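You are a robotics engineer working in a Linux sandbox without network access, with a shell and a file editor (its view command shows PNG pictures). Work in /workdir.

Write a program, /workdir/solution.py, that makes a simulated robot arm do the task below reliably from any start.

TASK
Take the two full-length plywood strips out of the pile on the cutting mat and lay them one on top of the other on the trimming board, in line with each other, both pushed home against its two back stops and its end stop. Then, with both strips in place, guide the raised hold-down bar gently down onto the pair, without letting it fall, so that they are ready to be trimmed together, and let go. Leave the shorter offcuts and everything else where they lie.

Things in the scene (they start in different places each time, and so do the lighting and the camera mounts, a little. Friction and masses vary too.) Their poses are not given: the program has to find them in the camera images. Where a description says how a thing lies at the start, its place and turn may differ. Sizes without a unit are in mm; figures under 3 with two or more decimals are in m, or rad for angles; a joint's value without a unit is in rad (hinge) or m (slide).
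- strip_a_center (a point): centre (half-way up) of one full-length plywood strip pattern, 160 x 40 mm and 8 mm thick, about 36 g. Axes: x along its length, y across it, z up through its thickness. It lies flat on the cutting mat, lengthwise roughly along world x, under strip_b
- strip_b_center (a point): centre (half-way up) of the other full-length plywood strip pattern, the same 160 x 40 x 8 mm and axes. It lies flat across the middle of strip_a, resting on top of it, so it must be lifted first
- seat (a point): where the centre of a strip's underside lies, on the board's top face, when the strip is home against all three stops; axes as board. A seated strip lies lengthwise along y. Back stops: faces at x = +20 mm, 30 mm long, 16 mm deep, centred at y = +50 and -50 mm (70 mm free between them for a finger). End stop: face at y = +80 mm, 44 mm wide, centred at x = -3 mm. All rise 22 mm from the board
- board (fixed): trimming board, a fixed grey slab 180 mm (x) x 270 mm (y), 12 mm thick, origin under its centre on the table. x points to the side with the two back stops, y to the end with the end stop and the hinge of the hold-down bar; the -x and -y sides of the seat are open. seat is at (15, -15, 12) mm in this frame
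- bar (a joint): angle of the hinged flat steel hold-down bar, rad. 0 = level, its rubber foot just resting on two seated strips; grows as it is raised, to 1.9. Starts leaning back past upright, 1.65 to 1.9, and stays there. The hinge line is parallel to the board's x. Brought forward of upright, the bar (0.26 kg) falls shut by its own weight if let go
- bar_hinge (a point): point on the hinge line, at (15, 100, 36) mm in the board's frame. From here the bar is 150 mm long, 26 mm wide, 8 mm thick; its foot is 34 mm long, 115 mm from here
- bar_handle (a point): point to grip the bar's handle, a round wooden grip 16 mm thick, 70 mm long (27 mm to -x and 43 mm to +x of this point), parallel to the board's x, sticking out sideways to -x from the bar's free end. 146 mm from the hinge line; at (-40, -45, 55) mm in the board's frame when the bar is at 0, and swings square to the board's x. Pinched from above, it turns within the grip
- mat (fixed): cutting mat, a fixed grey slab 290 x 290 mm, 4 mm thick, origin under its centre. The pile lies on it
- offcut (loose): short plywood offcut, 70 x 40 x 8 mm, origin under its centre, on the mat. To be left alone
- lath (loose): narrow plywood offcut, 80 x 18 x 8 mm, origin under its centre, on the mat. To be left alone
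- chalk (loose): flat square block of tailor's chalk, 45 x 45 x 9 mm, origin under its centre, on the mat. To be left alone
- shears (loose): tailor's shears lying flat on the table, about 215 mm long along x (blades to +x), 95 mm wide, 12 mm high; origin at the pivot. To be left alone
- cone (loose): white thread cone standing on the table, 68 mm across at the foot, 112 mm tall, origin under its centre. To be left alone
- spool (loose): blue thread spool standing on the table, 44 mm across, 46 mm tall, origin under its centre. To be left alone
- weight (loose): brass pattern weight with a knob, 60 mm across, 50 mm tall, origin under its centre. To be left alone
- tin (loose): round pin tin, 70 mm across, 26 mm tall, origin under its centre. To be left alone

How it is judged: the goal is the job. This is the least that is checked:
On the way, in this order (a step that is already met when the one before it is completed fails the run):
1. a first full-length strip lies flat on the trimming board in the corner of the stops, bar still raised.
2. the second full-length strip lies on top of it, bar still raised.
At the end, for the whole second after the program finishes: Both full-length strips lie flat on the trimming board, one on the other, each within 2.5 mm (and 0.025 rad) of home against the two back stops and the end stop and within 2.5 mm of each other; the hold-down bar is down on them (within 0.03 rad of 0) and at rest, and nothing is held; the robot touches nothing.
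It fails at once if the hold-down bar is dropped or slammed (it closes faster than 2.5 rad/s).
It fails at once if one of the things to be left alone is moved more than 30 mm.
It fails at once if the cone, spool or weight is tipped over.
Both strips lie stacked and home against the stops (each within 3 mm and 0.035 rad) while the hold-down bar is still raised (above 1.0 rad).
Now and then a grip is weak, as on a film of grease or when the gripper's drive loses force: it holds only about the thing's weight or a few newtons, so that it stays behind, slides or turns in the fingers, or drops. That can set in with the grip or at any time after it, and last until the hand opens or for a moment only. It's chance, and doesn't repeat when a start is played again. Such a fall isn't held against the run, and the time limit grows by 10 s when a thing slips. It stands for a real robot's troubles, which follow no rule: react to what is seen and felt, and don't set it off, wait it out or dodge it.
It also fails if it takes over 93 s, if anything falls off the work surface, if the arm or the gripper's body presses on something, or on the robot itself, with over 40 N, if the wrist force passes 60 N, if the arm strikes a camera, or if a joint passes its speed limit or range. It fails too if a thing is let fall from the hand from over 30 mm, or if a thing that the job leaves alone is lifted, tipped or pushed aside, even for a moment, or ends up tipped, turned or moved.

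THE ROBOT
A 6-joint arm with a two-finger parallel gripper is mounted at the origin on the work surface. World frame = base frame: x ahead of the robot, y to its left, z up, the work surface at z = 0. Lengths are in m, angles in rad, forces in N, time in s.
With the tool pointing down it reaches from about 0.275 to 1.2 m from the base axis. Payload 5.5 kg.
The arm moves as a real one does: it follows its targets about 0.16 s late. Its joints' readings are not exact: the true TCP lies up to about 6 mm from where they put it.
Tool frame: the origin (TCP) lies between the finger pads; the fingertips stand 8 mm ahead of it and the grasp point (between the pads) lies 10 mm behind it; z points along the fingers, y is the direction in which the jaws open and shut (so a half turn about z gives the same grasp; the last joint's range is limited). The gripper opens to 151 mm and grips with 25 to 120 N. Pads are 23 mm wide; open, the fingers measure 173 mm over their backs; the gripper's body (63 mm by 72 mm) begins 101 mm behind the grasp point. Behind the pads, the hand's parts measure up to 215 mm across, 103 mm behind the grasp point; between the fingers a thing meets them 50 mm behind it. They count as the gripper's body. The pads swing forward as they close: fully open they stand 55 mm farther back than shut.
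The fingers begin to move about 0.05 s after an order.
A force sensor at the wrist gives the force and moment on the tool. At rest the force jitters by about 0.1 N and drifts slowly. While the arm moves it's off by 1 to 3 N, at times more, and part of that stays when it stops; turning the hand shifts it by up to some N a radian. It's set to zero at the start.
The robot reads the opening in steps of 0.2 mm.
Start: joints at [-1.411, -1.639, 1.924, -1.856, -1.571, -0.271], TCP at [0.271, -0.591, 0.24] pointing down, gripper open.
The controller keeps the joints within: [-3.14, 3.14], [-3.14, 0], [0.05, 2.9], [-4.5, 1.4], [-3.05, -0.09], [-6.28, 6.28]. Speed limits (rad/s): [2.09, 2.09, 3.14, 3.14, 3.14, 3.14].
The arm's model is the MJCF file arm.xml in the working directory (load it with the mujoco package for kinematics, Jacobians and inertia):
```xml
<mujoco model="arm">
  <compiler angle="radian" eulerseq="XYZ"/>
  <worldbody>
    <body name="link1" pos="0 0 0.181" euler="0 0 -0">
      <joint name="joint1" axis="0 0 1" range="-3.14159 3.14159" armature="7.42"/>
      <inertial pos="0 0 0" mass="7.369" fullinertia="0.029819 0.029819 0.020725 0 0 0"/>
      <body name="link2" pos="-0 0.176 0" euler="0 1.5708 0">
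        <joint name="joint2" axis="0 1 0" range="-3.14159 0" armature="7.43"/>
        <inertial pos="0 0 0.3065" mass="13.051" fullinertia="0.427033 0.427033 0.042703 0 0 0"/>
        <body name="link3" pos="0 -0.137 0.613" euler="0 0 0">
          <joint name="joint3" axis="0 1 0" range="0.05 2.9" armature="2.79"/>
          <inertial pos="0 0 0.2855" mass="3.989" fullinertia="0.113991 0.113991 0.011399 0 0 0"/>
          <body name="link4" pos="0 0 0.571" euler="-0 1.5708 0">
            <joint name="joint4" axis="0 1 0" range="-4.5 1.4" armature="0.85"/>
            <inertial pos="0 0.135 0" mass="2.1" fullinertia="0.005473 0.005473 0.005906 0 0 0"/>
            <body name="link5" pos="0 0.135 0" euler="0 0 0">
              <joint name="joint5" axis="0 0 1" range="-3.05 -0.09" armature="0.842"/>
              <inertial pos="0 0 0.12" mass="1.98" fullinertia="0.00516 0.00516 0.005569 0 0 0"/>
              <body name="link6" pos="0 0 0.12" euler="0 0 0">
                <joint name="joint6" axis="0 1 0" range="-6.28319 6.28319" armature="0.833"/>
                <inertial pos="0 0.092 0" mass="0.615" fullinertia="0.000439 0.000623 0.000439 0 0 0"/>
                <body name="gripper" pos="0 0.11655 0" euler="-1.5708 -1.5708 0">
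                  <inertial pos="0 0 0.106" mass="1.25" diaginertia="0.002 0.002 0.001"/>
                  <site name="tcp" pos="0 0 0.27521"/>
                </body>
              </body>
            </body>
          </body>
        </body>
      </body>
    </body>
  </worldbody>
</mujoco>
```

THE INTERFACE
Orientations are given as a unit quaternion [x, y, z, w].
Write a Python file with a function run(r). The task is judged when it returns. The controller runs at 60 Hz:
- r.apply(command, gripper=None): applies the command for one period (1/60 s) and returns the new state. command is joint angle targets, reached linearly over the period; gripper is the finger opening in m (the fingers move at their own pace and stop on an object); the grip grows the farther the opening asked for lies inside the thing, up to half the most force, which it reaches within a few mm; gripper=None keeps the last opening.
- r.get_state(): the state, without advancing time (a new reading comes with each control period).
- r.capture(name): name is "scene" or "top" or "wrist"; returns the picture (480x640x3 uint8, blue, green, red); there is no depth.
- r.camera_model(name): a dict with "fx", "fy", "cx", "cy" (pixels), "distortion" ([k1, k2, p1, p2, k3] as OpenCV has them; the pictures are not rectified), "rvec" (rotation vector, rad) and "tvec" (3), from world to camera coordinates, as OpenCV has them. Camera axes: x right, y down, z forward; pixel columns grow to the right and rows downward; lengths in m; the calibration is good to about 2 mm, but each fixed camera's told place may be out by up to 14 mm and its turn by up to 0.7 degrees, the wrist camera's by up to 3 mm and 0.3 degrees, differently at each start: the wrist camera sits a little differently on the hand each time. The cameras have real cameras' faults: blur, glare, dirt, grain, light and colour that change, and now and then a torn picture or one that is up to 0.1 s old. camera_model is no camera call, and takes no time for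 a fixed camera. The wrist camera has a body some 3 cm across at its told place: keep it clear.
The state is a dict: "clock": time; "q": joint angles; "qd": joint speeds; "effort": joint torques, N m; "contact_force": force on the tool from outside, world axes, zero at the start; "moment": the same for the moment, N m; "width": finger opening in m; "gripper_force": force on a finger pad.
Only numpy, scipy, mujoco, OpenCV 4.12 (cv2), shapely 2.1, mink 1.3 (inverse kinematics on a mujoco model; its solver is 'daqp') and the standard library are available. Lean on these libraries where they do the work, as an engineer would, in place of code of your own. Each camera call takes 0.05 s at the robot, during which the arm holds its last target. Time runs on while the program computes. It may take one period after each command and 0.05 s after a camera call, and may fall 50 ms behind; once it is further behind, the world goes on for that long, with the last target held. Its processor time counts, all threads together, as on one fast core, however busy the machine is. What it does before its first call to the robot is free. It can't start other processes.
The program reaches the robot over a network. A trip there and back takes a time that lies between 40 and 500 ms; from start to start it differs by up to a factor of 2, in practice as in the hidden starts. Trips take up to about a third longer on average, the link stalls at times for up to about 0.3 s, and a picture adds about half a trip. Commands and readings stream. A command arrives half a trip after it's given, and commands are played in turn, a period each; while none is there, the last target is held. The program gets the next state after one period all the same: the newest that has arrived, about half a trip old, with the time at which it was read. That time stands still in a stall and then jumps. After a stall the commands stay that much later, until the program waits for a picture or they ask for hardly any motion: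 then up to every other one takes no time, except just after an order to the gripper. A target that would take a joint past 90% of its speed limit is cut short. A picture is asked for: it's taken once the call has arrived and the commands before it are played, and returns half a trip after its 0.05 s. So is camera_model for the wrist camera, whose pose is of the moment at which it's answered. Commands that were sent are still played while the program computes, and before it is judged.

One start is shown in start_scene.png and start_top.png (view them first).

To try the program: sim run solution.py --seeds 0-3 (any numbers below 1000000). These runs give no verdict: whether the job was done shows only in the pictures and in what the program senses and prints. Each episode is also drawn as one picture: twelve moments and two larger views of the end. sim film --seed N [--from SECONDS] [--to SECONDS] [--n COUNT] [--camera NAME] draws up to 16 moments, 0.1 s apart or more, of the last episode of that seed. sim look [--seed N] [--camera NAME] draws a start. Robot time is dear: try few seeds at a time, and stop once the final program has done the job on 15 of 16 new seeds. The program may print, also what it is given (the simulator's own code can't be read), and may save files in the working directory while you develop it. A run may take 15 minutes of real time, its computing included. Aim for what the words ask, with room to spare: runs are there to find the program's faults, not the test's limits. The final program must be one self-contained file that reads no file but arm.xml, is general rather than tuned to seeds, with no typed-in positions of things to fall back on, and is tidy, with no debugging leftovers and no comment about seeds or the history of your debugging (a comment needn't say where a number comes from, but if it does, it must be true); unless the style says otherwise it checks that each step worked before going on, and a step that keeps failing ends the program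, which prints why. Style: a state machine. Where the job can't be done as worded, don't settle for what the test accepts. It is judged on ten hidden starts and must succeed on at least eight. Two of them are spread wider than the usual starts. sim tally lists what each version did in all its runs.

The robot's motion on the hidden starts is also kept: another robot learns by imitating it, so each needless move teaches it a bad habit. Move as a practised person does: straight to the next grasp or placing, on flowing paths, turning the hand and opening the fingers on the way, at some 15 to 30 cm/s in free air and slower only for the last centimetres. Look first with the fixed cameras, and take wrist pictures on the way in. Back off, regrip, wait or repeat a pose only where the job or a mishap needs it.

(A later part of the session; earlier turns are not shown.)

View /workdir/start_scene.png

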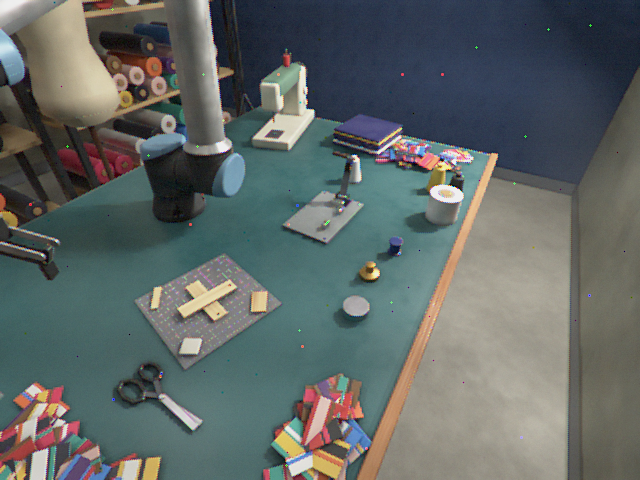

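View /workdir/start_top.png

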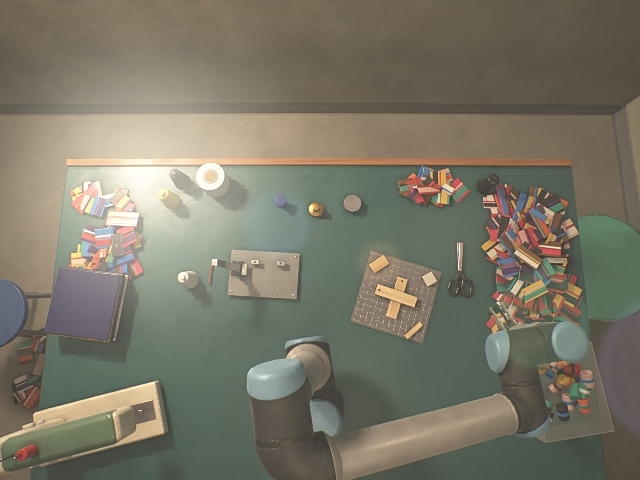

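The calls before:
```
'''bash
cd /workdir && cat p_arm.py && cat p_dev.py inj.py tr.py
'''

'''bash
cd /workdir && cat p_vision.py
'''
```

```text

# ------------------------------------------------------------------------------------ motion

def bezier(a, b, c, u):
    u = u[:, None]
    return (1 - u) ** 2 * a + 2 * u * (1 - u) * b + u ** 2 * c


def arc_length(path):
    """Running length of a path of poses; a radian of turn counts as 0.15 m."""
    steps = np.diff(path, axis=0) * [1, 1, 1, 0.15, 0.15, 0.15]
    return np.r_[0, np.cumsum(np.linalg.norm(steps, axis=1))]


def resample(path, lengths, at):
    return np.column_stack([np.interp(at, lengths, column) for column in path.T])


def descent(start, goal):
    """Path down to goal that lines up with it in its upper half."""
    u = np.linspace(0, 1, 40)[:, None]
    path = start + smoothstep(u / 0.6) * (goal - start)
    path[:, 2] = np.linspace(start[2], goal[2], len(u))
    return path


def arch(start, goal, lift, height, rounding=(0.5, 0.5), bow=None):
    """Path that rises by lift, curves over at the height and comes straight down on goal.

    rounding gives the shares of the way that the two curves take; bow is a place it bends towards.
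    """
    u = np.linspace(0, 1, 32)
    first, top_a, top_b, last = np.array([[0, start[2] + lift], [0, height], [1, height], [1, goal[2] + 0.015]])
    share, z = np.vstack([[0, start[2]], bezier(first, top_a, top_a + [rounding[0], 0], u),
                          bezier(top_b - [rounding[1], 0], top_b, last, u), [1, goal[2]]]).T
    bow = (start + goal) / 2 if bow is None else bow
    points = np.c_[bezier(start[:2], bow[:2], goal[:2], share), z]
    lengths = np.r_[0, np.cumsum(np.linalg.norm(np.diff(points, axis=0), axis=1))]
    at = np.linspace(0, lengths[-1], 80)
    turned = smoothstep((at - lift) / max(0.85 * lengths[-1] - lift, 0.01))
    return np.c_[resample(points, lengths, at), start[3:] + turned[:, None] * (goal - start)[3:]]


BAR_POINTS = [[x, y, z] for x in (0.002, 0.028) for y in (0.05, 0.0, -0.055) for z in (0.028, 0.044)]
HANDLE_POINTS = [HANDLE + [x, 0, HANDLE_RADIUS] for x in (-0.027, 0.0, 0.035, 0.068)]
RAISED_BAR = np.vstack([swung(BAR_POINTS + HANDLE_POINTS, angle) for angle in BAR_RAISED])


def bar_clearance(path, board, overhang=0.0):
    """Distance from the raised bar, at each pose of a path, of the hand and a strip that overhangs it."""
    local = (to_world(board, RAISED_BAR) - path[:, None, :3]) @ Rotation.from_euler('ZYX', path[:, 3:]).as_matrix()
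    parts = [([0, 0, 0.02], [max(overhang, 0.012), 0.040, 0.030]),      # fingers and strip
             ([0, 0, 0.17], [0.037, 0.058, 0.135])]                     # links and body
    return np.min([np.linalg.norm(np.maximum(np.abs(local - centre) - half, 0), axis=2).min(1)
                   for centre, half in parts], axis=0)


def route(start, goal, board, overhang, margin):
    """A path from start to goal that stays clear of the raised bar, or None.

    It goes straight if it can, else round the bar, and only else over it: a strip that is dropped
    from above the bar lands where it cannot be picked up.
    """
    # Close to the bar the hand cannot keep the whole margin, but it must not get much closer still.
    at_start, at_goal = bar_clearance(np.array([start, goal]), board, overhang)
    if at_goal < 0.005:
        return None
    margin = min(margin, 0.7 * at_start, 0.7 * at_goal)
    distance = np.linalg.norm((goal - start)[:2])
    lift = np.clip(0.055 - start[2], 0.0, 0.03)
    low = max(start[2] + lift, goal[2] + 0.015 + min(0.1 * distance, 0.035))

    def paths():
        if distance < 0.07 and lift == 0:
            yield np.linspace(start, goal, 20)
        yield arch(start, goal, lift, low)
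        middle = to_local(board, (start + goal)[:3] / 2)[0]
        for out, side, y in product(np.arange(0.05, 0.36, 0.05), (1, -1), (0.13, 0.05)):
            path = arch(start, goal, lift, low, bow=to_world(board, [middle + side * out, y, 0]))
            if np.hypot(path[:, 0], path[:, 1]).min() > 0.33:       # well clear of the robot's base
                yield path
        for height, rounding in product((0.22, 0.24, 0.28), ((0.5, 0.5), (0.75, 0.2), (0.2, 0.75), (0.1, 0.1))):
            yield arch(start, goal, lift, max(height, low), rounding)

    best, widest = None, min(margin, 0.005)
    for path in paths():
        clearance = bar_clearance(path, board, overhang).min()
        if clearance >= margin:
            return path
        if clearance > widest + 0.001:
            best, widest = path, clearance
    return best


Reading = namedtuple('Reading', 'clock q qd force')


class Arm:
    """Streams hand poses to the robot and keeps its latest readings."""

    ACCELERATION = 0.8
    PICTURE_AGE = 0.09      # how much older than the state that comes with it a picture usually is

    def __init__(self, robot):
        self.robot = robot
        model = mujoco.MjModel.from_xml_path('arm.xml')
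        self.target, self.measured = mink.Configuration(model), mink.Configuration(model)
        self.task = mink.FrameTask('tcp', 'site', position_cost=1.0, orientation_cost=0.3)
        self.limits = [mink.ConfigurationLimit(model)]
        self.readings = deque(maxlen=18)
        self.note(robot.get_state())
        self.target.update(self.state['q'])
        tool = self.tool(self.state['q'])
        self.pose = make_pose(tool[:3, 3], np.arctan2(tool[1, 0], tool[0, 0]))
        self.opening = None
        self.load_place = None      # where the hand last had hold of something
        self.free_force = self.force()      # as read at the end of the last move, before any contact
        self.lens = robot.camera_model('wrist')
        camera = np.c_[cv2.Rodrigues(np.asarray(self.lens['rvec'], float))[0], self.lens['tvec']]
        self.mount = camera @ tool

    def note(self, state):
        self.state = state
        if not self.readings or state['clock'] > self.readings[-1].clock:
            self.readings.append(Reading(*(np.array(state[k]) for k in ('clock', 'q', 'qd', 'contact_force'))))

    def tool(self, q):
        self.measured.update(q)
        return self.measured.get_transform_frame_to_world('tcp', 'site').as_matrix()

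    @property
    def position(self):
        return self.tool(self.state['q'])[:3, 3]

    def force(self):
        """The force of the last few tenths of a second, free of jitter."""
        return np.median([reading.force for reading in self.readings], axis=0)

    def holding(self):
        return self.state['width'] > self.opening + 0.0006 or self.state['gripper_force'] > 5

    def send(self, pose):
        self.pose = pose
        turn = mink.SO3.from_matrix(rotation(pose) * [1, -1, -1])
        self.task.set_target(mink.SE3.from_rotation_and_translation(turn, pose[:3]))
        for _ in range(2):
            step = mink.solve_ik(self.target, [self.task], 1.0, 'daqp', damping=1e-9, limits=self.limits)
            self.target.integrate_inplace(step, 1.0)
        self.note(self.robot.apply(self.target.q, self.opening))

    def wait(self, done, timeout):
        """Hold the pose until done() or the timeout."""
        end = self.state['clock'] + timeout
        while not done() and self.state['clock'] < end:
            self.send(self.pose)

    def settle(self, tolerance=0.001):
        self.wait(lambda: np.linalg.norm(self.position - self.pose[:3]) < tolerance, 0.8)

    def follow(self, path, speed, arrival=0.02, loaded=False, adjust=None):
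        """Run along a path, easing in and out; adjust(pose) may alter each pose before it is sent.

        If a load slips out, the hand opens and brakes without sinking onto it, and False is returned.
        """
        lengths = arc_length(path)
        if lengths[-1] < 1e-5:
            return True
        at, ds = np.linspace(0, lengths[-1], 120, retstep=True)
        path = resample(path, lengths, at)
        bend = np.linalg.norm(np.gradient(np.gradient(path[:, :3], ds, axis=0), ds, axis=0), axis=1)
        limit = np.minimum(speed, np.sqrt(1.5 * self.ACCELERATION / (bend + 1e-6)))
        limit = np.minimum(np.maximum(limit, 0.06), arrival + 5.0 * (at[-1] - at))
        for i in range(len(at) - 2, -1, -1):
            limit[i] = min(limit[i], np.sqrt(limit[i + 1] ** 2 + 2 * self.ACCELERATION * ds))
        s, v, lost = 0.0, 0.01, False
        while s < at[-1] and v > 0:
            lost = lost or (loaded and not self.holding())
            v = min(v + (-1.5 if lost else 1) * self.ACCELERATION * DT, np.interp(s, at, limit))
            s += max(v, 0.0) * DT
            pose = resample(path, at, [s])[0]
            if adjust is not None:
                pose = adjust(pose)
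            if lost:
                self.opening = OPEN
                pose[2] = max(pose[2], self.pose[2], self.position[2])
            elif loaded:
                self.load_place = self.position
            self.send(pose)
        self.free_force = self.force()
        return not lost

    def feel(self, direction, distance, lead, rest, after_contact):
        """Creep along direction until the hand meets something, then rest that far back from it.

        The target never runs more than lead ahead of the arm, which bounds the force however late
        the readings are. after_contact lets an earlier contact die away first, since it shows in
        all axes. Returns the hand's pose at the contact, or None if there was none.
        """
        start, travel, began, alert = self.pose, 0.0, self.state['clock'], not after_contact
        while (elapsed := self.state['clock'] - began) < 1.5 + distance / (2 * lead):
            reached = (self.position - start[:3]) @ direction
            load = self.free_force - self.state['contact_force']
            push = load @ direction
            rise = (self.force() - self.state['contact_force']) @ direction
            calm = np.linalg.norm(load - push * direction) < 6.0
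            alert = alert or (calm and elapsed > 0.25) or elapsed > 0.8
            if alert and (push > 9.0 or (push > 2.5 and rise > 4.0)):
                self.send(shifted(start, (reached - rest) * direction))
                return shifted(start, reached * direction)
            if reached > distance:
                break
            travel = max(travel, min(travel + 6 * lead * DT, reached + lead))
            self.send(shifted(start, travel * direction))
        return None

    def press(self, distance, rest, down=-UP, firmness=1.0):
        """Feel downwards. The arm is stiff that way, the more so the nearer the hand is to its base."""
        return self.feel(down, distance, firmness * 0.0024 * np.hypot(*self.pose[:2]), rest, after_contact=False)

    def slide(self, direction, distance):
        """Feel sideways, and keep leaning lightly on what is met."""
        return self.feel(direction, distance, 0.0028, -0.0004, after_contact=True)

    def grip(self, size, squeeze):
        """Close on a thing of known size, slowing as the pads meet it. True if they stopped on it."""
        while self.opening > size - squeeze:
            rate = 0.15 if self.opening > size + 0.003 else 0.05
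            self.opening = max(self.opening - rate * DT, size - squeeze)
            self.send(self.pose)
        self.load_place = self.position
        self.wait(lambda: self.state['gripper_force'] > 15 or not self.holding(), 0.4)
        return self.holding()

    def release(self):
        width, self.opening = self.state['width'], OPEN
        self.wait(lambda: self.state['width'] > min(width + 0.007, OPEN - 0.001), 0.8)

    def look(self):
        """A wrist picture, with the camera placed where the arm was when it was taken."""
        image = self.robot.capture('wrist')
        self.note(self.robot.get_state())
        clocks, qs, qds, _ = (np.array(column) for column in zip(*self.readings))
        moment = max(clocks[-1] - self.PICTURE_AGE, clocks[0])
        tool = self.tool(CubicHermiteSpline(clocks, qs, qds)(moment))
        camera = self.mount @ np.linalg.inv(tool)
        model = dict(self.lens, rvec=cv2.Rodrigues(camera[:, :3])[0], tvec=camera[:, 3])
        angles = Rotation.from_matrix(tool[:3, :3] * [1, -1, -1]).as_euler('ZYX')
        return View(image, model, hand=np.r_[tool[:3, 3], angles])



# ---- development wrapper: logging only
import pickle, time, os
np.set_printoptions(precision=1,suppress=True,linewidth=200)
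_L={'log':[],'views':[],'ev':[]}
def _f(p): return 'None' if p is None else str(np.r_[p[:3]*1e3,np.degrees(p[3:])])
_send=Arm.send
def send(s,pose):
    _send(s,pose); st=s.state
    _L['log'].append(np.r_[st['clock'],pose[:4],s.position,st['contact_force'],st['moment'],st['width'],st['gripper_force'],s.opening or .151,st['q'],st['qd']])
Arm.send=send
_look=Arm.look
def look(s):
    v=_look(s); j=_L['job']
    _L['views'].append(dict(state=_L['state'],im=_L['raw'],model=v.model,hand=v.hand,board=j.board.copy(),loose=[tuple(x) for x in j.loose],seated=j.seated,t=s.state['clock'],readings=[tuple(r) for r in s.readings],mount=s.mount,z_error=j.z_error,lost_at=j.lost_at))
    return v
Arm.look=look
_vi=View.__init__
def vi(s,im,model,hand=None):
    _L['raw']=im; _vi(s,im,model,hand)
    if hand is None: _L['top']=(im,model)
View.__init__=vi
_feel=Arm.feel
def feel(s,d,*a,**k):
    p=s.pose; t=s.state['clock']; c=_feel(s,d,*a,**k)
    _L['line'].append('feel %s mm %.1fs'%(None if c is None else round((c[:3]-p[:3])@d*1e3,1),s.state['clock']-t)); return c
Arm.feel=feel
_fit=View.fit
def fit(s,ch,size,pose,*a,**k):
    m=_fit(s,ch,size,pose,*a,**k)
    if s.hand is not None: _L['line'].append('%s%.2f%s'%('B' if size==BOARD else 'M' if size==MAT else 'S' if ch==WOOD else 'g',m.score,_f((m.pose-pose)[:5])))
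    return m
View.fit=fit
_ba=View.find_handle
def ba(s,*a):
    o=_ba(s,*a); _L['line'].append('bar %.3f %.2f'%o); return o
View.find_handle=ba
def run(r):
    j=Job(r); _L['job']=j; state=j.survey; _L['line']=[]
    if 'inject' in globals(): inject(j)
    try:
        while state is not None:
            _L['state']=state.__name__; _L['line']=[]; t=j.arm.state['clock']; i=len(_L['log']); _L['ev'].append((t,state.__name__))
            try:
                nx=state(); j.repeats=j.repeats+1 if nx==state else 0; state=nx
            finally:
                F=np.array(_L['log'][i:])
                pk='' if len(F)==0 else 'F%.0f'%np.linalg.norm(F[:,8:11]-F[0,8:11],axis=1).max()
                print('%5.1f %s %s %s'%(t,_L['state'],pk,' | '.join(_L['line'])))
    except GiveUp as e: print('GIVE UP',e)
    finally:
        tag='%d_%d'%(j.pile[0]*1e3,abs(j.pile[1])*1e3) if j.pile is not None else str(os.getpid())
        print('tag',tag,'zerr',j.z_error and round(j.z_error*1e3,1),'held',_f(j.held))
        pickle.dump({k:_L.get(k) for k in('log','views','ev','top')},open('/workdir/data/r_%s.pkl'%tag,'wb'))
def inject(j):
    r=j.robot; st={'n':0,'used':[]}
    class P:
        def __getattr__(s,k): return getattr(r,k)
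        def apply(s,q,g=None):
            for k,(cond,n) in enumerate(FAULTS):
                if k not in st['used'] and st['n']==0 and j.board is not None and cond(j,_L['state'],to_local(j.board,j.arm.pose[:3])):
                    st['used'].append(k); st['n']=n; print('   INJECT',k,round(j.arm.state['clock'],1),(to_local(j.board,j.arm.pose[:3])*1e3))
            if st['n']>0: st['n']-=1; g=g+(.010 if g>.03 else .008)
            return r.apply(q,g)
    j.arm.robot=P()
import pickle,sys,numpy as np
np.set_printoptions(precision=1,suppress=True,linewidth=200)
L=np.array(pickle.load(open('data/r_%s.pkl'%sys.argv[1],'rb'))['log']); a,b,k=float(sys.argv[2]),float(sys.argv[3]),int(sys.argv[4])
for l in L[(L[:,0]>=a)&(L[:,0]<=b)][::k]: print('%.2f'%l[0],l[1:4]*1e3,l[5:8]*1e3,l[8:11],'w %.1f g %.0f'%(l[14]*1e3,l[15]))
```

```text
"""Stack two plywood strips against the stops of the trimming board and lower the hold-down bar.

The top camera gives rough places, the wrist camera refines them on the way in, and the wrist
force finds the last millimetres. The job is a state machine (class Job).

A pose is [x, y, z, yaw, pitch, roll]. A hand pose without pitch and roll points straight down,
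and its yaw is the heading of the tool's x axis, the side on which the wrist camera sits.
"""
from collections import Counter, deque, namedtuple
from itertools import product

import cv2
import mink
import mujoco
import numpy as np
from scipy.interpolate import CubicHermiteSpline
from scipy.spatial.transform import Rotation
from shapely import Polygon, box, transform, union_all

cv2.setNumThreads(1)

DT = 1 / 60
UP = np.array([0.0, 0.0, 1.0])

# Things, in metres. Points of the board are in the board's frame.
STRIP, THICK = (0.160, 0.040), 0.008
MAT, MAT_TOP = (0.290, 0.290), 0.004
BOARD, BOARD_TOP = (0.180, 0.270), 0.012
SEAT = np.array([0.015, -0.015, BOARD_TOP])
STOPS = union_all([box(0.035, 0.020, 0.051, 0.050), box(0.035, -0.080, 0.051, -0.050),
                   box(-0.015, 0.065, 0.045, 0.125)])   # back stops; end stop with the hinge behind it
HINGE = np.array([0.015, 0.100, 0.036])
HANDLE = np.array([-0.040, -0.045, 0.055])              # with the bar at 0
HANDLE_RADIUS = 0.008
BAR_RAISED = (1.65, 1.90)
RAISED_ANGLES = np.arange(1.58, 1.95, 0.004)            # where the handle is looked for
DOWN_ANGLES = np.arange(-0.15, 0.15, 0.01)

# Hand.
TIP = 0.008             # fingertips ahead of the TCP, shut
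GRASP_POINT = 0.010     # middle of the pads, behind the TCP
FINGER_LINK = 0.080     # radius on which the pads swing
OPEN = 0.056            # opening on the way to a strip or the handle

# Colour channels (weights of blue, green, red) in which a thing is brighter than its surroundings.
SLAB = (0.0, 0.0, 1.0)
WOOD = (-0.4, 1.0, 0.4)             # mostly brightness, which survives overexposure
WOOD_ON_GREY = (-1.4, 0.4, 1.0)     # zero for any grey, so that shadows and bright metal hardly show


# ---------------------------------------------------------------------------------- geometry

def make_pose(point, yaw, pitch=0.0, roll=0.0):
    return np.array([*point, yaw, pitch, roll], float)


def rotation(pose):
    return Rotation.from_euler('ZYX', pose[3:]).as_matrix()


def to_world(pose, points):
    return np.asarray(points) @ rotation(pose).T + pose[:3]


def to_local(pose, points):
    return (np.asarray(points) - pose[:3]) @ rotation(pose)


def shifted(pose, offset):
    return pose + np.r_[offset, 0.0, 0.0, 0.0]


def wrap(angle, period=2 * np.pi):
    return (angle + period / 2) % period - period / 2


def smoothstep(u):
    u = np.clip(u, 0.0, 1.0)
    return u * u * (3 - 2 * u)


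def corners(size):
    return np.array([[-1, -1, 0], [1, -1, 0], [1, 1, 0], [-1, 1, 0]]) * [size[0] / 2, size[1] / 2, 0]


def swung(points, angle):
    """Points of the bar, given with the bar at 0, when it is raised to the angle."""
    return Rotation.from_rotvec([-angle, 0, 0]).apply(np.asarray(points) - HINGE) + HINGE


def footprint(pose, size):
    return Polygon(to_world(pose, corners(size))[:, :2])


def finger_footprint(hand):
    """Ground that the open fingers need."""
    pads = [make_pose(to_world(hand, [0, side * 0.031, 0]), hand[3]) for side in (-1, 1)]
    return union_all([footprint(pad, (0.029, 0.020)) for pad in pads])


def coincide(a, b, along=0.015):
    """Whether two strip poses are about the same, seen from above."""
    apart = np.abs(to_local(b, a[:3]))
    return apart[0] < along and apart[1] < 0.015 and abs(wrap(a[3] - b[3], np.pi)) < 0.2


def reach(width):
    """How far the fingertips stand ahead of the TCP at an opening."""
    return TIP - FINGER_LINK + np.sqrt(FINGER_LINK ** 2 - (width / 2) ** 2)


# ------------------------------------------------------------------------------------ vision

Match = namedtuple('Match', 'pose score')
HandleMatch = namedtuple('HandleMatch', 'angle score')


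class View:
    """One picture with the camera model that belongs to it."""

    def __init__(self, image, model, hand=None):
        self.image = cv2.GaussianBlur(image.astype(np.float32), (0, 0), 0.8)
        self.model = model
        self.turn = cv2.Rodrigues(np.asarray(model['rvec'], float))[0]
        self.hand = hand
        self.channels = {}

    def project(self, points):
        m = self.model
        p = points @ self.turn.T + m['tvec']
        depth = np.maximum(p[..., 2], 0.01)
        x, y = p[..., 0] / depth, p[..., 1] / depth
        k1, k2, p1, p2, k3 = m['distortion']
        r2 = x * x + y * y
        k = 1 + r2 * (k1 + r2 * (k2 + r2 * k3))
        return np.stack([m['fx'] * (x * k + 2 * p1 * x * y + p2 * (r2 + 2 * x * x)) + m['cx'],
                         m['fy'] * (y * k + p1 * (r2 + 2 * y * y) + 2 * p2 * x * y) + m['cy']], -1)

    def sample(self, pixels, channel=None):
        """Values at a 2-D array of pixel places, in one channel or in colour."""
        if channel is not None and channel not in self.channels:
            self.channels[channel] = cv2.transform(self.image, np.float32([channel]))
        image = self.image if channel is None else self.channels[channel]
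        return cv2.remap(image, pixels.astype(np.float32), None, cv2.INTER_LINEAR,
                         borderMode=cv2.BORDER_REPLICATE)

    def search(self, channel, size, centre, span, yaws, step, count=1):
        """The count best places of a bright level rectangle for each yaw, best first.

        Its centre is sought within span (x, y) of centre, on a grid of the given step.
        A score tells how well edges run along all four sides (1 at most).
        """
        half = np.asarray(span) + np.hypot(*size) / 2 + 2 * step
        xs, ys = (np.arange(c - h, c + h, step) for c, h in zip(centre, half))
        plan = self.sample(self.project(np.dstack(np.broadcast_arrays(xs, ys[:, None], centre[2]))), channel)
        slope = np.dstack([cv2.Sobel(plan, cv2.CV_32F, 1, 0), cv2.Sobel(plan, cv2.CV_32F, 0, 1)]) / 8
        strength = np.hypot(slope[..., 0], slope[..., 1])
        slope /= (strength + 2 * np.median(strength) + 0.3)[..., None]
        nx, ny = (round(s / step) for s in size)
        matches = []
        for yaw in yaws:
            turn = np.array([[np.cos(yaw), -np.sin(yaw)], [np.sin(yaw), np.cos(yaw)]])
            w, h = (2 * np.abs(turn) @ span / step).astype(int) + 1
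            shape = np.array([w + nx, h + ny])
            origin = half / step - turn @ (shape - 1) / 2
            turned = cv2.warpAffine(slope, np.c_[turn, origin], tuple(shape),
                                    flags=cv2.INTER_LINEAR | cv2.WARP_INVERSE_MAP)
            gx, gy = cv2.split(cv2.transform(turned, turn.T))
            sides = []
            for sign, dx, dy in ((1, 0, 0), (-1, nx, ny)):
                sides.append(cv2.blur(sign * gx - np.abs(gy) / 2, (1, ny | 1))[ny // 2:, dx:][:h, :w])
                sides.append(cv2.blur(sign * gy - np.abs(gx) / 2, (nx | 1, 1))[dy:, nx // 2:][:h, :w])
            scores = (np.mean(sides, 0) + np.min(sides, 0)) / 2
            for _ in range(count):
                _, score, _, cell = cv2.minMaxLoc(scores)
                place = step * (turn @ np.add(cell, [nx / 2, ny / 2]) + origin) + [xs[0], ys[0]]
                matches.append(Match(make_pose([*place, centre[2]], yaw), score))
                cv2.circle(scores, cell, ny // 2, -1.0, -1)
        return sorted(matches, key=lambda m: -m.score)

    def fit(self, channel, size, pose, free=(0, 1, 2, 3), ranges=(5, 2.5), hidden=None):
        """Move a bright rectangle onto the edges in the picture.

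        free lists the parts of the pose that may change, ranges how far (pixels) each round looks
        for edges, and hidden(pixels) which to skip. The score is the share of the visible
        outline that lies on an edge, or 0 if fewer than three sides have support.
        """
        ends = corners(size)
        counts = [max(12, int(size[i % 2] / 0.005)) for i in range(4)]
        side = np.repeat(np.arange(4), counts)
        along = (np.roll(ends, -1, 0) - ends)[side]
        points = ends[side] + along * np.concatenate([np.linspace(0.08, 0.92, n) for n in counts])[:, None]
        inward = np.cross(UP, along) / np.linalg.norm(along, axis=1, keepdims=True)
        # Pooling neighbours along a side quietens grain and lines that cross it.
        index = np.arange(len(side))
        pool = (side[:, None] == side) & (np.abs(index[:, None] - index) <= 2)
        pool = pool / pool.sum(1, keepdims=True)
        pose, free = pose.copy(), list(free)
        for limit in ranges:
            pixels = self.project(to_world(pose, points))
            tangent = self.project(to_world(pose, points + 0.01 * along)) - pixels
            normal = tangent[:, ::-1] * [1, -1] / np.linalg.norm(tangent, axis=1, keepdims=True)
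            normal *= np.sign(np.sum(normal * (self.project(to_world(pose, points + 0.001 * inward)) - pixels),
                                     axis=1, keepdims=True))
            visible = np.all((pixels > 3) & (pixels < [636, 476]), axis=1)
            if hidden is not None:
                visible &= ~hidden(pixels)
            offsets = np.arange(-limit - 1, limit + 1.01, 0.5)
            profile = self.sample(pixels[:, None] + offsets[:, None] * normal[:, None], channel)
            rise = pool @ (profile[:, 2:] - profile[:, :-2])
            best = rise[:, 1:-1].argmax(1) + 1
            before, peak, after = (rise[np.arange(len(best)), best + k] for k in (-1, 0, 1))
            found = visible & (peak > 2.5) & (peak >= before) & (peak >= after)
            if found.sum() < 15:
                return Match(pose, 0.0)
            shift = offsets[best + 1] + 0.25 * (after - before) / np.maximum(2 * peak - before - after, 1e-6)
            edges = (pixels + shift[:, None] * normal)[found]

            def misses(pose):
                return np.sum((self.project(to_world(pose, points[found])) - edges) * normal[found], axis=1)

            # Gauss-Newton step, reweighted so that wrong edges count less and less.
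            start = misses(pose)
            jacobian = np.column_stack([(misses(pose + 1e-4 * np.eye(6)[i]) - start) / 1e-4 for i in free])
            miss = start
            for scale in np.geomspace(limit, 0.4, 10):
                weight = 1 / np.hypot(1, miss / scale)
                change = np.linalg.lstsq(jacobian * weight[:, None], -start * weight, rcond=1e-4)[0]
                miss = start + jacobian @ change
            pose[free] += change
        support = np.bincount(side[found][np.abs(miss) < 0.8], minlength=4)
        return Match(pose, support.sum() / visible.sum() * (np.sum(support >= 5) >= 3))

    def fit_strip(self, pose, free=(0, 1, 2, 3), ranges=(8, 4, 2.5), hidden=None):
        """Fit a strip by brightness, or by colour if that shows it clearly better."""
        bright, coloured = (self.fit(channel, STRIP, pose, free, ranges, hidden) for channel in (WOOD, WOOD_ON_GREY))
        return coloured if coloured.score > bright.score + 0.04 else bright

    def face_colours(self, strip):
        face = to_world(strip, corners(STRIP) * np.linspace(0.1, 0.8, 8)[:, None, None])
        return self.sample(self.project(face)).reshape(-1, 3)

    def washed_out(self, strip):
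        """Whether a strip's place is so overexposed that its edges may not show."""
        return np.mean(self.face_colours(strip)[:, 1] > 245) > 0.25

    def find_handle(self, board, angles):
        """The bar angle at which the handle's place looks most like a brown rod."""
        axis = rotation(board)[:, 0]
        centres = to_world(board, np.array([swung(HANDLE, a) for a in angles]))
        across = np.cross(axis, centres + self.turn.T @ self.model['tvec'])
        across /= np.linalg.norm(across, axis=1, keepdims=True)
        lines = centres[:, None] + np.linspace(-0.023, 0.025, 16)[:, None] * axis

        def colours(offset):
            return self.sample(self.project(lines + offset * across[:, None]))

        sides = []
        for sign in (-1, 1):
            inner, outer = (colours(sign * (HANDLE_RADIUS + d)) for d in (-0.0015, 0.0015))
            step = np.linalg.norm(outer - inner, axis=2)
            sides.append(np.mean(step / (step + 20), axis=1))
        blue, green, red = np.median([colours(d) for d in (-0.005, 0.0, 0.005)], axis=(0, 2)).T
        brown = np.clip((red - (green + blue) / 2) / (0.12 * red + 3), -1, 1)
        scores = np.min(sides, 0) * (0.6 + 0.4 * brown)
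        return HandleMatch(angles[scores.argmax()], scores.max())


def behind_hand(pixels):
    """Wrist camera pixels that the fingers, opened for a strip, and the gripper's body can cover."""
    across, down = np.abs(pixels[:, 0] - 295), pixels[:, 1]
    return (down > 232) & (across < 105 + np.maximum(down - 380, 0) / 2)


def find_pile(view, centre):
    """The two crossed strips near centre, the upper one first, or None."""
    strips = view.search(WOOD, STRIP, centre, (0.06, 0.06), np.radians(range(-90, 90, 3)), 0.004)
    pair = strips[0], next(s for s in strips if abs(np.sin(s.pose[3] - strips[0].pose[3])) > 0.6)
    if pair[1].score < 0.15 or np.linalg.norm(pair[0].pose[:2] - pair[1].pose[:2]) > 0.04:
        return None
    # The lower strip lies roughly along x, and its outline is broken by the upper one.
    return [s.pose for s in sorted(pair, key=lambda s: 0.2 * abs(np.cos(s.pose[3])) - s.score)]


def seat_error(view, board, level, guess=(0.0, 0.0, 0.0)):
    """How far (x, y, yaw on the board) the strip at level 1 or 2 is from home; None if not seen."""
    home = make_pose(to_world(board, SEAT + level * THICK * UP), board[3] - np.pi / 2)
    start = shifted(home, rotation(board)[:, :2] @ guess[:2]) + [0, 0, 0, guess[2], 0, 0]
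    end_stop = view.project(to_world(board, SEAT + [0, STRIP[0] / 2 - 0.004, level * THICK]))

    def mirrored(pixels):       # the end stop's face reflects the strip, which blurs that end
        return pixels[:, 1] > end_stop[1]

    match = view.fit_strip(start, (0, 1, 3), hidden=mirrored)
    if match.score < (0.65 if view.washed_out(home) else 0.45):
        return None
    return np.r_[(to_local(board, match.pose[:3]) - SEAT)[:2], match.pose[3] - home[3]]


def bar_is_down(view, board):
    down, raised = (view.find_handle(board, angles).score for angles in (DOWN_ANGLES, RAISED_ANGLES))
    return down > max(raised, 0.4)
```

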